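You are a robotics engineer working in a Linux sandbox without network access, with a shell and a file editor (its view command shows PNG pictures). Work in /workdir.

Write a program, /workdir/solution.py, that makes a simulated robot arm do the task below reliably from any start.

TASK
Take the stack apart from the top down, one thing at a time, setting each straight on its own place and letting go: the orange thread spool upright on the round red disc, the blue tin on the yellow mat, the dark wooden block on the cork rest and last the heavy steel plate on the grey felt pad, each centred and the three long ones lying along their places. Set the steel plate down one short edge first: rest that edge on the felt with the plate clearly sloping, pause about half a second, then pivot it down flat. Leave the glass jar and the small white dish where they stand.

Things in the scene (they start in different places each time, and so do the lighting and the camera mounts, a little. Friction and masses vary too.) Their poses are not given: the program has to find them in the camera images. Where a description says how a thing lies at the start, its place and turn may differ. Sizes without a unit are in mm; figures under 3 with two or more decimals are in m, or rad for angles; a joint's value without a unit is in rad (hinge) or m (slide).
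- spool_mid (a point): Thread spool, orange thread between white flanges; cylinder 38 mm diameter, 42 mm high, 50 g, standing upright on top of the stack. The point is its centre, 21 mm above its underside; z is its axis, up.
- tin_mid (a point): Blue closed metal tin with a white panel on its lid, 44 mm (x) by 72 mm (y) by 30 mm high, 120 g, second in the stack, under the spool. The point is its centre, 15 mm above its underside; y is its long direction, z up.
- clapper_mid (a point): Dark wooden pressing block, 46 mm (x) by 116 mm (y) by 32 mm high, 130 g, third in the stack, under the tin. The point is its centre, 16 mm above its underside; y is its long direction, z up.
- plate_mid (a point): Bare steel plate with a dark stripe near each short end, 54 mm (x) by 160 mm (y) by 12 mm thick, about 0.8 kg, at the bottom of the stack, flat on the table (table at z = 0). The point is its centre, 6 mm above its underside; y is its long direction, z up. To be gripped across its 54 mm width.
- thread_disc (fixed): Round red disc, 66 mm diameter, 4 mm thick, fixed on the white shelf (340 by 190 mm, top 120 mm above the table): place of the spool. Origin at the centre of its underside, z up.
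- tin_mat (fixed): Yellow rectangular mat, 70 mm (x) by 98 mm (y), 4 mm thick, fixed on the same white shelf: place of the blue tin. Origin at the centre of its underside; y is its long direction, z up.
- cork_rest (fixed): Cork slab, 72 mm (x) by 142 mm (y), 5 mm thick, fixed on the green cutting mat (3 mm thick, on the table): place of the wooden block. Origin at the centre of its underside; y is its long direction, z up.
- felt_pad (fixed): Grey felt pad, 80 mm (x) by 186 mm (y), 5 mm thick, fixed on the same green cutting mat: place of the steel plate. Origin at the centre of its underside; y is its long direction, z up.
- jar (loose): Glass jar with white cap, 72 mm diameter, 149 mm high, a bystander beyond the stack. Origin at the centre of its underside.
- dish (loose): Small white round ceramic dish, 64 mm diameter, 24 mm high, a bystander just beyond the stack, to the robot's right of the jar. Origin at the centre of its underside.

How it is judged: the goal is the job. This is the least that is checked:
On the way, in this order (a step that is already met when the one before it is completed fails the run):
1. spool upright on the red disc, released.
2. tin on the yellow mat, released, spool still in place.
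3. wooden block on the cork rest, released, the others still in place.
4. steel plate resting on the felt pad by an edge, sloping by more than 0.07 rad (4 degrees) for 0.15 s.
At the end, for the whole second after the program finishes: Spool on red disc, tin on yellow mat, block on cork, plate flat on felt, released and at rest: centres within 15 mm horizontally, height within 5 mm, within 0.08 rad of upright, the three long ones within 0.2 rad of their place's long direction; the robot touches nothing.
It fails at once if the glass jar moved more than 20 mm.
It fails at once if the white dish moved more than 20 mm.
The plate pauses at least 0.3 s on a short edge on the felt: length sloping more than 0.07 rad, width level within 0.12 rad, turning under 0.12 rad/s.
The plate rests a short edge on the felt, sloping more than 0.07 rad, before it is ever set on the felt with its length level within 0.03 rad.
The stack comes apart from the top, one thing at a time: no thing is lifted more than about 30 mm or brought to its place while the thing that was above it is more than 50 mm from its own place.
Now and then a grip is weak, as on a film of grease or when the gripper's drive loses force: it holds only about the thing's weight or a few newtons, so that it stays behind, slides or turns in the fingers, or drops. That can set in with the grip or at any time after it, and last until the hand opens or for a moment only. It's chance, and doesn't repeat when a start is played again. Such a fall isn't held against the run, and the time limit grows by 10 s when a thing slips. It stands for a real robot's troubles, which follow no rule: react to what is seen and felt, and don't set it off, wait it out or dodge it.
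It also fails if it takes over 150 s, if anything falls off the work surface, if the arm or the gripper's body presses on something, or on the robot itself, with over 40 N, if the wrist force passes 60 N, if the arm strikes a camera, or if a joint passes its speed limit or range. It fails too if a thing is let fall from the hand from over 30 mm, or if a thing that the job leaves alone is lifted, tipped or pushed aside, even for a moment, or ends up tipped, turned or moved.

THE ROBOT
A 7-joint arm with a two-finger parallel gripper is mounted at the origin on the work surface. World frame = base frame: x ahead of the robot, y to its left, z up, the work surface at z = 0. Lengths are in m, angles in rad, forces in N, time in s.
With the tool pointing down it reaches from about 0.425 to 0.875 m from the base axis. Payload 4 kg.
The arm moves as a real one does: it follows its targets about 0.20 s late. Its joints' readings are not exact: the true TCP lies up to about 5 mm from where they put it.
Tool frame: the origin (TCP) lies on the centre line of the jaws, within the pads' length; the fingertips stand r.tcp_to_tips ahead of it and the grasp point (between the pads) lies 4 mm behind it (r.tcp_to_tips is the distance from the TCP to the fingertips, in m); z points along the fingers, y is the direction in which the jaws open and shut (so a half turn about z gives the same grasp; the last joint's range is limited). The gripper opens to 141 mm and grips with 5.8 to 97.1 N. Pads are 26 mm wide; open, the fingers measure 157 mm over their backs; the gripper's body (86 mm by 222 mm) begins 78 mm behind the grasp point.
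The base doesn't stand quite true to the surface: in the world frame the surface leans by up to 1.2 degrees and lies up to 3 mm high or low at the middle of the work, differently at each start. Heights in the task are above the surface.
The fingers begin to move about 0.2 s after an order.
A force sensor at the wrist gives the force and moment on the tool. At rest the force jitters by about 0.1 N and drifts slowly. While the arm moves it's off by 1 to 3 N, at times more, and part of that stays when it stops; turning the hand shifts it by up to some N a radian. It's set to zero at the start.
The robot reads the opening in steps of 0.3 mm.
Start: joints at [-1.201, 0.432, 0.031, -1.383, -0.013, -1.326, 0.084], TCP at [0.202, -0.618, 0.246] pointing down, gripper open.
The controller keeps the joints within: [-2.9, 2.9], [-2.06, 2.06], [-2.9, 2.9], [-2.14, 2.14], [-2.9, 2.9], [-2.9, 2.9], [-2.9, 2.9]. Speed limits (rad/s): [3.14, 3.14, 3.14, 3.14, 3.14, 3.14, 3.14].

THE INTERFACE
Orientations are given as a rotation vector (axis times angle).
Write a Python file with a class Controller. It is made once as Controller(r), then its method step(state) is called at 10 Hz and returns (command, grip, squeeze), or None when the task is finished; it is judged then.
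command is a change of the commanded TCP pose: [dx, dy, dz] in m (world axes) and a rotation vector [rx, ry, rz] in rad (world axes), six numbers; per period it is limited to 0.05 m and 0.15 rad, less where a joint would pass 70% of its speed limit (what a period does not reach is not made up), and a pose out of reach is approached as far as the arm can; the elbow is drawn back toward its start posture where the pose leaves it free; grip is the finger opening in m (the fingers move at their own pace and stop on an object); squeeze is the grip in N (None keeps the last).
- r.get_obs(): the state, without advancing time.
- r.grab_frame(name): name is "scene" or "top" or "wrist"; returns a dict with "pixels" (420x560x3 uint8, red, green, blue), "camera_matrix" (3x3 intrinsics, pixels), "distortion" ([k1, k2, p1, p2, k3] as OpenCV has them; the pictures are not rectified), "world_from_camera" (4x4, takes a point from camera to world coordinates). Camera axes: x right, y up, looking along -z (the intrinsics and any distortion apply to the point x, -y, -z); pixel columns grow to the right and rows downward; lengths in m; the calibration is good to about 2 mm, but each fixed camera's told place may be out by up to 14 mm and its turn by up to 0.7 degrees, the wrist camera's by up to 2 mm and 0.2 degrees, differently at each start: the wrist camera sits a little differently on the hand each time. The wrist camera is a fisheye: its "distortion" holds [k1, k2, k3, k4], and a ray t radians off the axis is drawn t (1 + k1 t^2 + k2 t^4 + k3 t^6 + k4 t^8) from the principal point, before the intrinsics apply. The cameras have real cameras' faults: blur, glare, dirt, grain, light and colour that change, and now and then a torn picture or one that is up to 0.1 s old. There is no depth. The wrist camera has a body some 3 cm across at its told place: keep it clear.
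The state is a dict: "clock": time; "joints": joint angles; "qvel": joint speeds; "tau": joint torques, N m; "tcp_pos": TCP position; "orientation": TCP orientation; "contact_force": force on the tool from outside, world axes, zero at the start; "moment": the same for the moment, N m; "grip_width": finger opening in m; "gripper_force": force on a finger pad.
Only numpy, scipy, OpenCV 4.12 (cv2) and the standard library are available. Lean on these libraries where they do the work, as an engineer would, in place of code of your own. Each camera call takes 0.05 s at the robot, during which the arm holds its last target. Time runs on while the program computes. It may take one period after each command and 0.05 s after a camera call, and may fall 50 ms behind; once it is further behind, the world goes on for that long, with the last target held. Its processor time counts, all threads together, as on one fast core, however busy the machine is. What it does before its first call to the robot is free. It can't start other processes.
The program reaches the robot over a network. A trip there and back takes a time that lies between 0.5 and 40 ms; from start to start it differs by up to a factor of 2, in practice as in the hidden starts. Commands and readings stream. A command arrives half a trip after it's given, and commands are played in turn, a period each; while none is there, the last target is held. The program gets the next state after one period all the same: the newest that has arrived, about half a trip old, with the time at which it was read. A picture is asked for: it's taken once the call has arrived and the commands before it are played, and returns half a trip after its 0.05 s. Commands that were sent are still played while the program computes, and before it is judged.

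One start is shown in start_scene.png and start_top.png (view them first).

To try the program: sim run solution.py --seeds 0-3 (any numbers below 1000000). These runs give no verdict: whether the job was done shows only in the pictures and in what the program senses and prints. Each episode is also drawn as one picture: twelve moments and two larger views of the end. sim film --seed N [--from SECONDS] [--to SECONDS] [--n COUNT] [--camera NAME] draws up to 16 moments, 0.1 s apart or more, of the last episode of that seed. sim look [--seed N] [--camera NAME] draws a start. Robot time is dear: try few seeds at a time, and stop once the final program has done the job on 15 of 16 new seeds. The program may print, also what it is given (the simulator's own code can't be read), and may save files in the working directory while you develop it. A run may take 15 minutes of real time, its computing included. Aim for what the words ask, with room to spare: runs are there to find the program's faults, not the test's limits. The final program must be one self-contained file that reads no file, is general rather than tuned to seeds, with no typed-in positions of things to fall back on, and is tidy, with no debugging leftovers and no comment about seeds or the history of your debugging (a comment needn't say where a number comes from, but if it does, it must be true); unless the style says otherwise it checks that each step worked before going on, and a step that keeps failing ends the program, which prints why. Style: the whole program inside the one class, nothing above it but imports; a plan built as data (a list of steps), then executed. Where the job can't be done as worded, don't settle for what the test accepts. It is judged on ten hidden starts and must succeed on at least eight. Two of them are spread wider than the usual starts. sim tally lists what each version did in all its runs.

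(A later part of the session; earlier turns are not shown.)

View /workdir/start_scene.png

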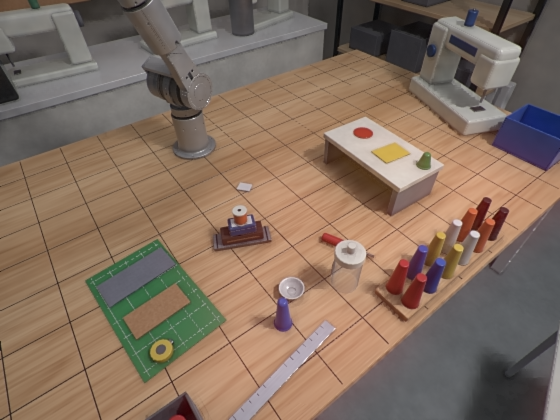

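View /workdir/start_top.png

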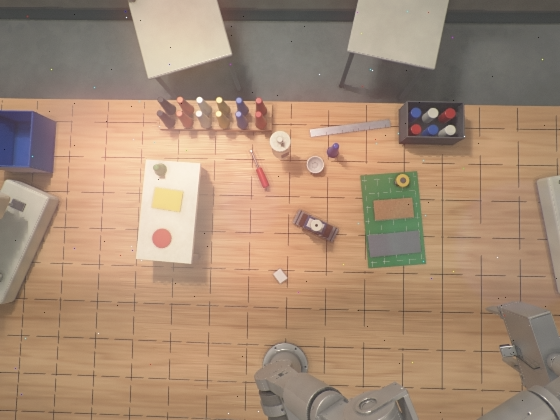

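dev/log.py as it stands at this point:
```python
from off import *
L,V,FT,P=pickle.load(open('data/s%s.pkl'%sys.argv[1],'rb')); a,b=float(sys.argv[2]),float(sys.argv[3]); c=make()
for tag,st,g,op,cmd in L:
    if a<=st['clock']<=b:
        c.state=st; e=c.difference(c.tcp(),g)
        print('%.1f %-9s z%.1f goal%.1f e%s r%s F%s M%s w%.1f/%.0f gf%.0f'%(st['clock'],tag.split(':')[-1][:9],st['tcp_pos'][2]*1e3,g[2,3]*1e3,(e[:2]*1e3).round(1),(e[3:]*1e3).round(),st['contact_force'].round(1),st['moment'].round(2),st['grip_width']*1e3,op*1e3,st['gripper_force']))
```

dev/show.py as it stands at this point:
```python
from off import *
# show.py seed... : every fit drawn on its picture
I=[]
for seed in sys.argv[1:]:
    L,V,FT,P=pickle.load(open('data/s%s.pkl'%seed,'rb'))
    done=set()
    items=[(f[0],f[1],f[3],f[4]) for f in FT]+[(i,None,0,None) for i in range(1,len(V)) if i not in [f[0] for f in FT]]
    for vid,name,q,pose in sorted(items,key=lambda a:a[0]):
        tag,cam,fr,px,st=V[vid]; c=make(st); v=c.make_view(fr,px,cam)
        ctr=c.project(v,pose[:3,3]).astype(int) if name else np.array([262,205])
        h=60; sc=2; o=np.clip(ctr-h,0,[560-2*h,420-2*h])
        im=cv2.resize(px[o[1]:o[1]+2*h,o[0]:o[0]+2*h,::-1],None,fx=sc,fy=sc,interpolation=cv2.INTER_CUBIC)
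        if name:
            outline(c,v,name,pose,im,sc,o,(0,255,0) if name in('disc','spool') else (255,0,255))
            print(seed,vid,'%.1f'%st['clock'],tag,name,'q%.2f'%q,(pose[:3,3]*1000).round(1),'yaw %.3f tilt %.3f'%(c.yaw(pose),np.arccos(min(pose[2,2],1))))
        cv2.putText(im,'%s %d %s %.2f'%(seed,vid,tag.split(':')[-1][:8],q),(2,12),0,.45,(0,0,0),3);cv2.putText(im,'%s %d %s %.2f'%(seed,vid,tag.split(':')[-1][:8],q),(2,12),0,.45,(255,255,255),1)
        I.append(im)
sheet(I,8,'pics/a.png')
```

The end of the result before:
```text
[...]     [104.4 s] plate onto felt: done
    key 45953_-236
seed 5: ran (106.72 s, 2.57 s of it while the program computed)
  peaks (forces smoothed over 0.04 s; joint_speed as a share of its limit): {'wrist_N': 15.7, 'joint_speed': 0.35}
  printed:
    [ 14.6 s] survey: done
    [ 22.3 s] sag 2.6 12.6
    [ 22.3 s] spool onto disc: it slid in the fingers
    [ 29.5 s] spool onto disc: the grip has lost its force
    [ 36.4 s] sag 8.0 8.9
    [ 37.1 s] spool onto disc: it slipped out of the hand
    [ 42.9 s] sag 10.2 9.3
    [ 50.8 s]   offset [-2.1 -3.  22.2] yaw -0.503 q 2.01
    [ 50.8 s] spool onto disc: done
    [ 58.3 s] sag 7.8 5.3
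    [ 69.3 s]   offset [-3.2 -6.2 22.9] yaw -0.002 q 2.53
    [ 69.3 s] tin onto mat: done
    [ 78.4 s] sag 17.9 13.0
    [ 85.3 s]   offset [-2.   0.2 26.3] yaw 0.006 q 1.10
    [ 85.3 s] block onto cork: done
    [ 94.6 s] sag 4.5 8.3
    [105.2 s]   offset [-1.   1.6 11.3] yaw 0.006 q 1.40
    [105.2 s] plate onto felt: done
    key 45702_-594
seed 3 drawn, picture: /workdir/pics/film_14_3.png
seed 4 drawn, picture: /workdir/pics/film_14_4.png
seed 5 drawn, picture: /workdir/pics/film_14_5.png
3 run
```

```bash
cd /workdir; sed -i 's/if name:$/if name and not (len(sys.argv)>2 and 0):/; s/    for vid,name,q,pose in sorted(items,key=lambda a:a\[0\]):/    for vid,name,q,pose in sorted(items,key=lambda a:a[0]):\n        if "survey" in V[vid][0] and not os.environ.get("ALL"): continue\n        if not re.search(os.environ.get("ONLY",""),V[vid][0]): continue/; s/^I=\[\]/import os,re\nI=[]/' dev/show.py; ONLY='spool|block' python3 dev/show.py 3 4 5 | head -60;  python3 dev/log.py 5 34.5 37.2 | cut -c1-150; python3 dev/log.py 5 60 68 | cut -c1-150 | awk 'NR%2==0'
```

View /workdir/pics/a.png

```text
3 7 15.8 spool onto disc:locate spool q1.62 [581.7  50.7  92. ] yaw 0.000 tilt 0.000
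3 8 19.8 spool onto disc:pick spool q0.07 [581.7  51.   72. ] yaw 0.000 tilt 0.000
3 9 20.7 spool onto disc:pick spool q0.15 [581.1  51.1  86. ] yaw -0.001 tilt 0.001
3 10 28.1 spool onto disc:confirm spool q2.15 [ 467.9 -304.3  137.8] yaw -0.526 tilt 0.000
3 15 44.6 block onto cork:locate block q0.93 [587.6  44.3  25. ] yaw 1.137 tilt 0.000
3 16 48.9 block onto cork:pick block q0.75 [587.4  43.9  20.7] yaw 1.137 tilt 0.000
3 17 49.9 block onto cork:pick block q0.89 [588.3  44.   30.1] yaw 1.137 tilt 0.000
3 18 58.3 block onto cork:confirm block q0.80 [400.3 372.9  19.3] yaw 3.018 tilt 0.000
3 18 58.3 block onto cork:confirm block q0.74 [402.6 372.3  19.3] yaw 2.942 tilt 0.000
3 19 61.3 block onto cork:confirm block q1.01 [393.7 372.9  25.4] yaw 2.978 tilt 0.000
3 19 61.3 block onto cork:confirm block on side q0.95 [386.7 373.5  19.4] yaw 2.967 tilt 0.000
3 20 63.0 block onto cork:confirm block q1.01 [393.7 372.9  25.4] yaw 2.978 tilt 0.000
3 20 63.0 block onto cork:confirm block on side q0.95 [386.7 373.5  19.4] yaw 2.967 tilt 0.000
3 21 66.5 block onto cork:confirm block q0.80 [405.8 379.5  25.4] yaw 2.986 tilt 0.000
3 22 68.3 block onto cork:locate block q1.20 [401.5 382.3  25.4] yaw 3.001 tilt 0.000
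3 23 71.9 block onto cork:pick block q0.62 [401.6 382.3  20.2] yaw 3.001 tilt 0.000
3 24 72.8 block onto cork:pick block q0.71 [401.3 382.4  27.1] yaw 3.001 tilt 0.001
3 25 76.0 block onto cork:locate block q1.43 [401.2 383.   25.4] yaw 3.002 tilt 0.000
3 26 79.2 block onto cork:pick block q0.58 [401.1 383.   16.2] yaw 3.002 tilt 0.000
3 27 80.1 block onto cork:pick block q0.67 [400.6 382.3  25.9] yaw 3.000 tilt 0.002
3 28 84.9 block onto cork:confirm block q0.76 [399.6 373.4  25.4] yaw 3.002 tilt 0.000
4 7 15.2 spool onto disc:locate spool q1.88 [489.7 -17.4  96. ] yaw 0.000 tilt 0.000
4 8 20.5 spool onto disc:pick spool q0.69 [489.7 -17.5  91. ] yaw -0.000 tilt 0.000
4 9 21.4 spool onto disc:pick spool q0.67 [489.8 -17.8  99.2] yaw -0.001 tilt 0.000
4 10 24.7 spool onto disc:locate spool q1.89 [490.9 -18.   96. ] yaw 0.000 tilt 0.000
4 11 30.1 spool onto disc:pick spool q0.68 [490.9 -17.8  90.3] yaw 0.000 tilt 0.000
4 12 30.9 spool onto disc:pick spool q0.66 [491.1 -18.1  98.9] yaw -0.001 tilt 0.001
4 13 34.3 spool onto disc:locate spool q1.83 [492.2 -18.1  96. ] yaw 0.000 tilt 0.000
4 14 39.6 spool onto disc:pick spool q0.58 [492.2 -17.9  92. ] yaw -0.000 tilt 0.000
4 15 40.5 spool onto disc:pick spool q0.69 [492.4 -17.6 104.2] yaw 0.001 tilt 0.001
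4 16 47.5 spool onto disc:confirm spool q2.36 [570.5 232.  143.7] yaw 0.527 tilt 0.000
4 21 63.5 block onto cork:locate block q1.09 [490.8 -23.   29. ] yaw 2.683 tilt 0.000
4 22 69.4 block onto cork:locate block q1.06 [492.1 -24.4  29. ] yaw 2.716 tilt 0.000
4 23 75.1 block onto cork:locate block q1.01 [494.4 -24.9  29. ] yaw 2.733 tilt 0.000
4 24 78.2 block onto cork:pick block q0.69 [494.6 -25.   14.1] yaw 2.733 tilt 0.000
4 25 79.1 block onto cork:pick block q0.78 [493.9 -25.   37.6] yaw 2.733 tilt 0.002
4 26 86.3 block onto cork:confirm block q0.87 [ 614.7 -315.    23.7] yaw 3.032 tilt 0.000
5 7 16.3 spool onto disc:locate spool q1.44 [641.7 -57.   94.6] yaw 0.000 tilt 0.000
5 8 21.3 spool onto disc:pick spool q0.47 [641.7 -58.   92. ] yaw -0.000 tilt 0.000
5 9 22.3 spool onto disc:pick spool q0.66 [640.9 -58.   96.2] yaw 0.000 tilt 0.002
5 10 25.6 spool onto disc:locate spool q1.19 [642.2 -58.3  94.6] yaw 0.000 tilt 0.000
5 11 32.1 spool onto disc:locate spool q1.17 [641.8 -59.   94.6] yaw 0.000 tilt 0.000
5 12 35.4 spool onto disc:pick spool q0.30 [641.8 -59.2  86.6] yaw -0.000 tilt 0.000
5 13 36.4 spool onto disc:pick spool q0.64 [642.  -59.3  98.8] yaw -0.000 tilt 0.001
5 14 38.6 spool onto disc:locate spool q1.39 [640.1 -66.2  94.6] yaw 0.000 tilt 0.000
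5 15 42.0 spool onto disc:pick spool q0.32 [640.1 -66.3  84.3] yaw -0.000 tilt 0.000
5 16 42.9 spool onto disc:pick spool q0.67 [640.2 -66.5  98.4] yaw -0.000 tilt 0.000
5 17 50.8 spool onto disc:confirm spool q2.01 [ 380.  -445.9  130.7] yaw -0.527 tilt 0.000
5 22 73.7 block onto cork:locate block q0.89 [642.1 -59.   27.6] yaw 2.813 tilt 0.000
5 23 77.5 block onto cork:pick block q0.65 [640.3 -58.4   9.7] yaw 2.813 tilt 0.000
5 24 78.4 block onto cork:pick block q0.61 [641.9 -58.5  28.9] yaw 2.813 tilt 0.003
5 25 85.3 block onto cork:confirm block q1.10 [478.5 349.7  30.8] yaw 2.947 tilt 0.000
34.5 pick      z97.3 goal92.6 e[-0.2 -0. ] r[ 0.  1. -0.] F[-2.  -2.7  0. ] M[-0.14  0.15  0.1 ] w54.0/54 gf0
34.6 pick      z94.6 goal92.6 e[-0.2  0.1] r[0. 1. 0.] F[-1.8 -2.8 -0.1] M[-0.16  0.15  0.11] w54.0/54 gf0
34.7 pick      z93.3 goal92.6 e[-0.2 -0. ] r[ 0.  1. -0.] F[-2.2 -2.7  0. ] M[-0.15  0.15  0.11] w54.0/0 gf0
34.8 pick      z92.8 goal92.6 e[-0.2 -0.2] r[-0.  1. -0.] F[-2.1 -2.9  0.1] M[-0.15  0.15  0.13] w54.0/0 gf0
34.9 pick      z92.6 goal92.6 e[-0.2 -0.2] r[-0.  1. -0.] F[-2.1 -2.7 -0. ] M[-0.15  0.15  0.1 ] w54.0/0 gf0
35.0 pick      z92.5 goal92.6 e[-0.2 -0.3] r[-0.  1.  0.] F[-2.1 -2.5  0. ] M[-0.15  0.16  0.12] w49.3/0 gf0
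35.1 pick      z92.4 goal92.6 e[-0.3 -0.2] r[-0.  1.  0.] F[-2.3 -2.1  0.2] M[-0.12  0.16  0.12] w37.7/0 gf25
35.2 pick      z92.4 goal92.6 e[-0.2 -0.2] r[-1.  1.  0.] F[-2.  -2.8  0.5] M[-0.16  0.17  0.11] w37.4/0 gf25
35.3 pick      z92.4 goal92.6 e[-0.2 -0.2] r[-1.  1.  0.] F[-2.2 -2.7  0.4] M[-0.15  0.14  0.11] w37.4/0 gf25
35.4 pick      z92.4 goal95.1 e[-0.2 -0.2] r[-0.  1.  0.] F[-2.1 -2.8  0.5] M[-0.2   0.14  0.1 ] w37.4/0 gf25
35.8 pick      z92.4 goal100.5 e[-0.3 -0.2] r[-0.  1. -0.] F[-2.  -2.8  0.4] M[-0.15  0.13  0.11] w37.4/0 gf25
35.9 pick      z92.4 goal105.7 e[-0.2 -0.2] r[-0.  1. -0.] F[-2.  -2.7  0.2] M[-0.16  0.13  0.1 ] w37.4/0 gf25
36.0 pick      z92.4 goal107.6 e[-1.4 -0.2] r[-0.  4. -0.] F[-1.3 -3.1  0.4] M[-0.13  0.08  0.1 ] w37.4/0 gf25
36.1 pick      z94.6 goal107.6 e[-3.9 -0.1] r[ 0. 11. -0.] F[-1.7 -2.  -1.9] M[-0.14  0.14  0.1 ] w37.4/0 gf25
36.2 pick      z99.8 goal107.6 e[-3.5 -0.2] r[-0. 10. -0.] F[-1.6 -2.4 -0.5] M[-0.17  0.11  0.11] w37.4/0 gf25
36.3 pick      z103.6 goal107.6 e[-1.4 -0.2] r[-0.  4. -0.] F[-1.9 -2.7 -0.1] M[-0.16  0.13  0.11] w37.4/0 gf25
36.4 carry     z105.5 goal111.6 e[-0.1 -0.2] r[-0.  0. -0.] F[-2.1 -2.8 -0.3] M[-0.15  0.13  0.11] w37.4/0 gf25
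36.7 carry     z107.2 goal120.8 e[-0.4 -0.2] r[-0.  1. -0.] F[-2.2 -3.  -0.9] M[-0.14  0.13  0.11] w37.4/0 gf25
36.8 carry     z108.4 goal130.7 e[-0.6 -0.2] r[-0.  1. -0.] F[-2.4 -3.5 -1.1] M[-0.17  0.14  0.11] w37.4/0 gf25
36.9 carry     z112.6 goal137.1 e[0.1 3.4] r[-0.  2.  4.] F[-2.2 -3.  -1.2] M[-0.17  0.15  0.13] w37.7/0 gf5
37.0 carry     z120.0 goal137.9 e[ 3.  14.5] r[ 0.  1. 16.] F[-1.8 -2.5  0. ] M[-0.14  0.13  0.11] w37.7/0 gf3
37.1 carry     z128.1 goal142.1 e[ 3.2 13.7] r[ 0. -0. 14.] F[-1.8 -2.8 -0.3] M[-0.12  0.14  0.12] w16.9/0 gf0
60.1 carry     z145.6 goal144.6 e[ 48.4 106.2] r[ -2.  -6. -83.] F[ 1.3 -6.4 -1.7] M[-0.3   0.01  0.2 ] w43.7/0 gf40
60.3 carry     z147.6 goal146.0 e[49.7 85.9] r[ -4.  -5. -71.] F[ 0.5 -5.6  0.1] M[-0.33  0.03  0.18] w43.7/0 gf40
60.5 carry     z149.3 goal146.9 e[37.1 54.7] r[ -4.  -4. -51.] F[-0.4 -5.  -0.2] M[-0.3   0.03  0.18] w43.7/0 gf40
60.7 carry     z150.7 goal147.0 e[10.1 16.2] r[ -4.  -1. -29.] F[-0.4 -7.3 -0.4] M[-0.47  0.1   0.18] w43.7/0 gf40
60.9 carry     z150.0 goal147.0 e[-0.9  1.1] r[ -3.   0. -11.] F[-0.1 -6.2 -0.9] M[-0.33  0.05  0.19] w43.7/0 gf40
61.1 carry     z147.9 goal147.0 e[-1.3  0.3] r[-0.  2. -2.] F[-0.7 -5.4 -1.1] M[-0.31  0.03  0.19] w43.7/0 gf40
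61.3 carry     z147.1 goal147.0 e[2.2 4. ] r[1. 1. 6.] F[ 2.3 -3.4 -1.4] M[-0.05 -0.18  0.18] w43.7/0 gf40
61.5 carry     z146.8 goal147.0 e[1.1 2. ] r[1. 1. 3.] F[ 0.5 -4.7 -1.4] M[-0.23 -0.03  0.18] w43.7/0 gf40
61.7 set_flat  z146.8 goal144.2 e[-0.1 -0.2] r[ 0. -0.  0.] F[ 0.1 -5.  -1.2] M[-0.29  0.    0.17] w43.7/0 gf40
61.9 set_flat  z146.2 goal138.5 e[-0.9 -2.2] r[-2. -1. -2.] F[ 0.5 -5.3 -1.3] M[-0.28  0.03  0.18] w43.7/0 gf40
62.1 set_flat  z143.4 goal134.3 e[ 0.1 -3.8] r[-4. -3. -3.] F[ 0.8 -5.6 -1.4] M[-0.29 -0.01  0.17] w43.7/0 gf40
62.3 set_flat  z137.4 goal134.0 e[-1.3 -3.1] r[-2. -1. -4.] F[ 0.4 -4.9 -1.5] M[-0.27  0.03  0.19] w43.7/0 gf40
62.5 set_flat  z134.7 goal133.0 e[-1.9 -2.9] r[-1. -0. -4.] F[ 0.2 -5.1 -1.2] M[-0.28  0.02  0.18] w43.7/0 gf40
62.7 set_flat  z133.9 goal131.0 e[-1.7 -2.5] r[-1. -0. -4.] F[ 0.5 -5.5 -0.9] M[-0.29  0.    0.17] w43.7/0 gf40
62.9 set_flat  z133.0 goal133.0 e[-1.6 -2.4] r[-2. -0. -3.] F[-0.5 -4.7  4.4] M[0.08 0.13 0.23] w43.7/0 gf40
63.1 set_flat  z132.9 goal133.7 e[-1.3 -2.6] r[-2. -1. -3.] F[-0.9 -4.2  7.9] M[0.24 0.16 0.23] w43.7/0 gf40
63.3 set_flat  z132.9 goal134.3 e[-1.4 -2.6] r[-2. -1. -3.] F[-0.9 -4.3  7.7] M[0.18 0.15 0.24] w43.7/0 gf40
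63.5 release   z132.9 goal134.3 e[-1.4 -2.6] r[-2. -1. -3.] F[-0.  -5.1  7. ] M[-0.04 -0.07  0.19] w43.7/60 gf40
63.7 release   z132.2 goal134.3 e[-1.5 -2.2] r[-1. -0. -4.] F[ 0.4 -5.8 -1.8] M[-0.31  0.    0.18] w48.7/60 gf0
63.9 release   z132.4 goal134.3 e[-2.2 -1.7] r[ 0.  1. -4.] F[ 0.1 -5.1 -0.6] M[-0.31  0.    0.18] w59.9/60 gf0
64.1 release   z132.6 goal148.1 e[-2.4 -1.4] r[ 1.  2. -3.] F[ 0.2 -5.3  0.3] M[-0.3   0.01  0.19] w59.9/60 gf0
64.3 release   z137.1 goal167.7 e[-2.5 -1.3] r[ 2.  4. -3.] F[ 0.7 -4.8 -1.4] M[-0.28  0.01  0.19] w59.9/60 gf0
64.5 confirm   z155.8 goal173.4 e[-1.7 -2.2] r[-1.  1. -4.] F[ 1.1 -5.   0.8] M[-0.29  0.02  0.19] w59.9/110 gf0
64.7 confirm   z168.3 goal180.0 e[-1.8 -2.4] r[-2.  0.  4.] F[ 0.3 -5.4  0.4] M[-0.3   0.02  0.19] w59.9/110 gf0
64.9 confirm   z176.4 goal180.3 e[-1.5 -2.7] r[-1. -0. 48.] F[ 0.2 -5.1  0.3] M[-0.29  0.01  0.19] w77.8/110 gf0
65.1 confirm   z179.3 goal180.7 e[-1.2 -3.3] r[ -1.  -0. 106.] F[ 0.1 -5.2  0.1] M[-0.27 -0.01  0.19] w105.6/110 gf0
65.3 confirm   z180.6 goal181.4 e[-1.6 -4.2] r[ -1.  -0. 161.] F[-0.2 -6.4 -0.7] M[-0.31  0.03  0.19] w109.9/110 gf0
65.5 confirm   z182.1 goal182.1 e[-1.5 -4.8] r[ -2.  -1. 211.] F[-0.2 -5.6  0.5] M[-0.31  0.05  0.2 ] w109.9/110 gf0
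65.7 confirm   z184.2 goal183.0 e[-1.4 -5.3] r[ -3.  -3. 254.] F[-1.7 -6.8 -0.1] M[-0.29  0.06  0.19] w109.9/110 gf0
65.9 confirm   z186.5 goal184.1 e[-1.2 -5.8] r[ -5.  -4. 290.] F[ 0.1 -5.   0.3] M[-0.29  0.08  0.19] w109.9/110 gf0
66.1 confirm   z187.6 goal185.2 e[-1.2 -6.1] r[ -5.  -4. 319.] F[-1.4 -4.  -0.9] M[-0.28  0.12  0.19] w109.9/110 gf0
66.3 confirm   z188.6 goal186.3 e[-1.1 -6.3] r[ -4.  -4. 341.] F[-0.3 -4.1 -1.1] M[-0.24  0.11  0.18] w109.9/110 gf0
66.5 confirm   z189.7 goal187.5 e[-1.1 -6.5] r[ -4.  -4. 355.] F[-4.2 -3.9  0.1] M[-0.22  0.16  0.17] w109.9/110 gf0
66.7 confirm   z190.8 goal188.8 e[-1.  -6.5] r[ -4.  -4. 360.] F[-0.7 -3.3 -0.1] M[-0.21  0.14  0.14] w109.9/110 gf0
66.9 confirm   z192.0 goal190.0 e[-1.  -6.5] r[ -3.  -4. 360.] F[-2.2 -3.6  0.1] M[-0.17  0.15  0.12] w109.9/110 gf0
67.1 confirm   z193.1 goal191.2 e[-0.9 -6.4] r[ -3.  -4. 355.] F[-3.8 -2.6 -1.5] M[-0.14  0.16  0.11] w109.9/110 gf0
67.3 confirm   z194.3 goal192.3 e[-0.9 -6.2] r[ -2.  -5. 343.] F[-2.8 -2.4 -0.1] M[-0.1   0.15  0.07] w109.9/110 gf0
67.5 confirm   z195.4 goal193.4 e[-0.8 -5.9] r[ -2.  -5. 324.] F[-2.2 -0.9 -1. ] M[-0.08  0.13  0.06] w109.9/110 gf0
67.7 confirm   z196.5 goal194.4 e[-0.8 -5.6] r[ -2.  -5. 298.] F[ 0.2 -0.3  0.6] M[-0.07  0.11  0.03] w109.9/110 gf0
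67.9 confirm   z197.6 goal195.2 e[-0.7 -5.2] r[ -2.  -5. 265.] F[-0.8 -1.4 -0.2] M[-0.04  0.08  0.02] w109.9/110 gf0
```

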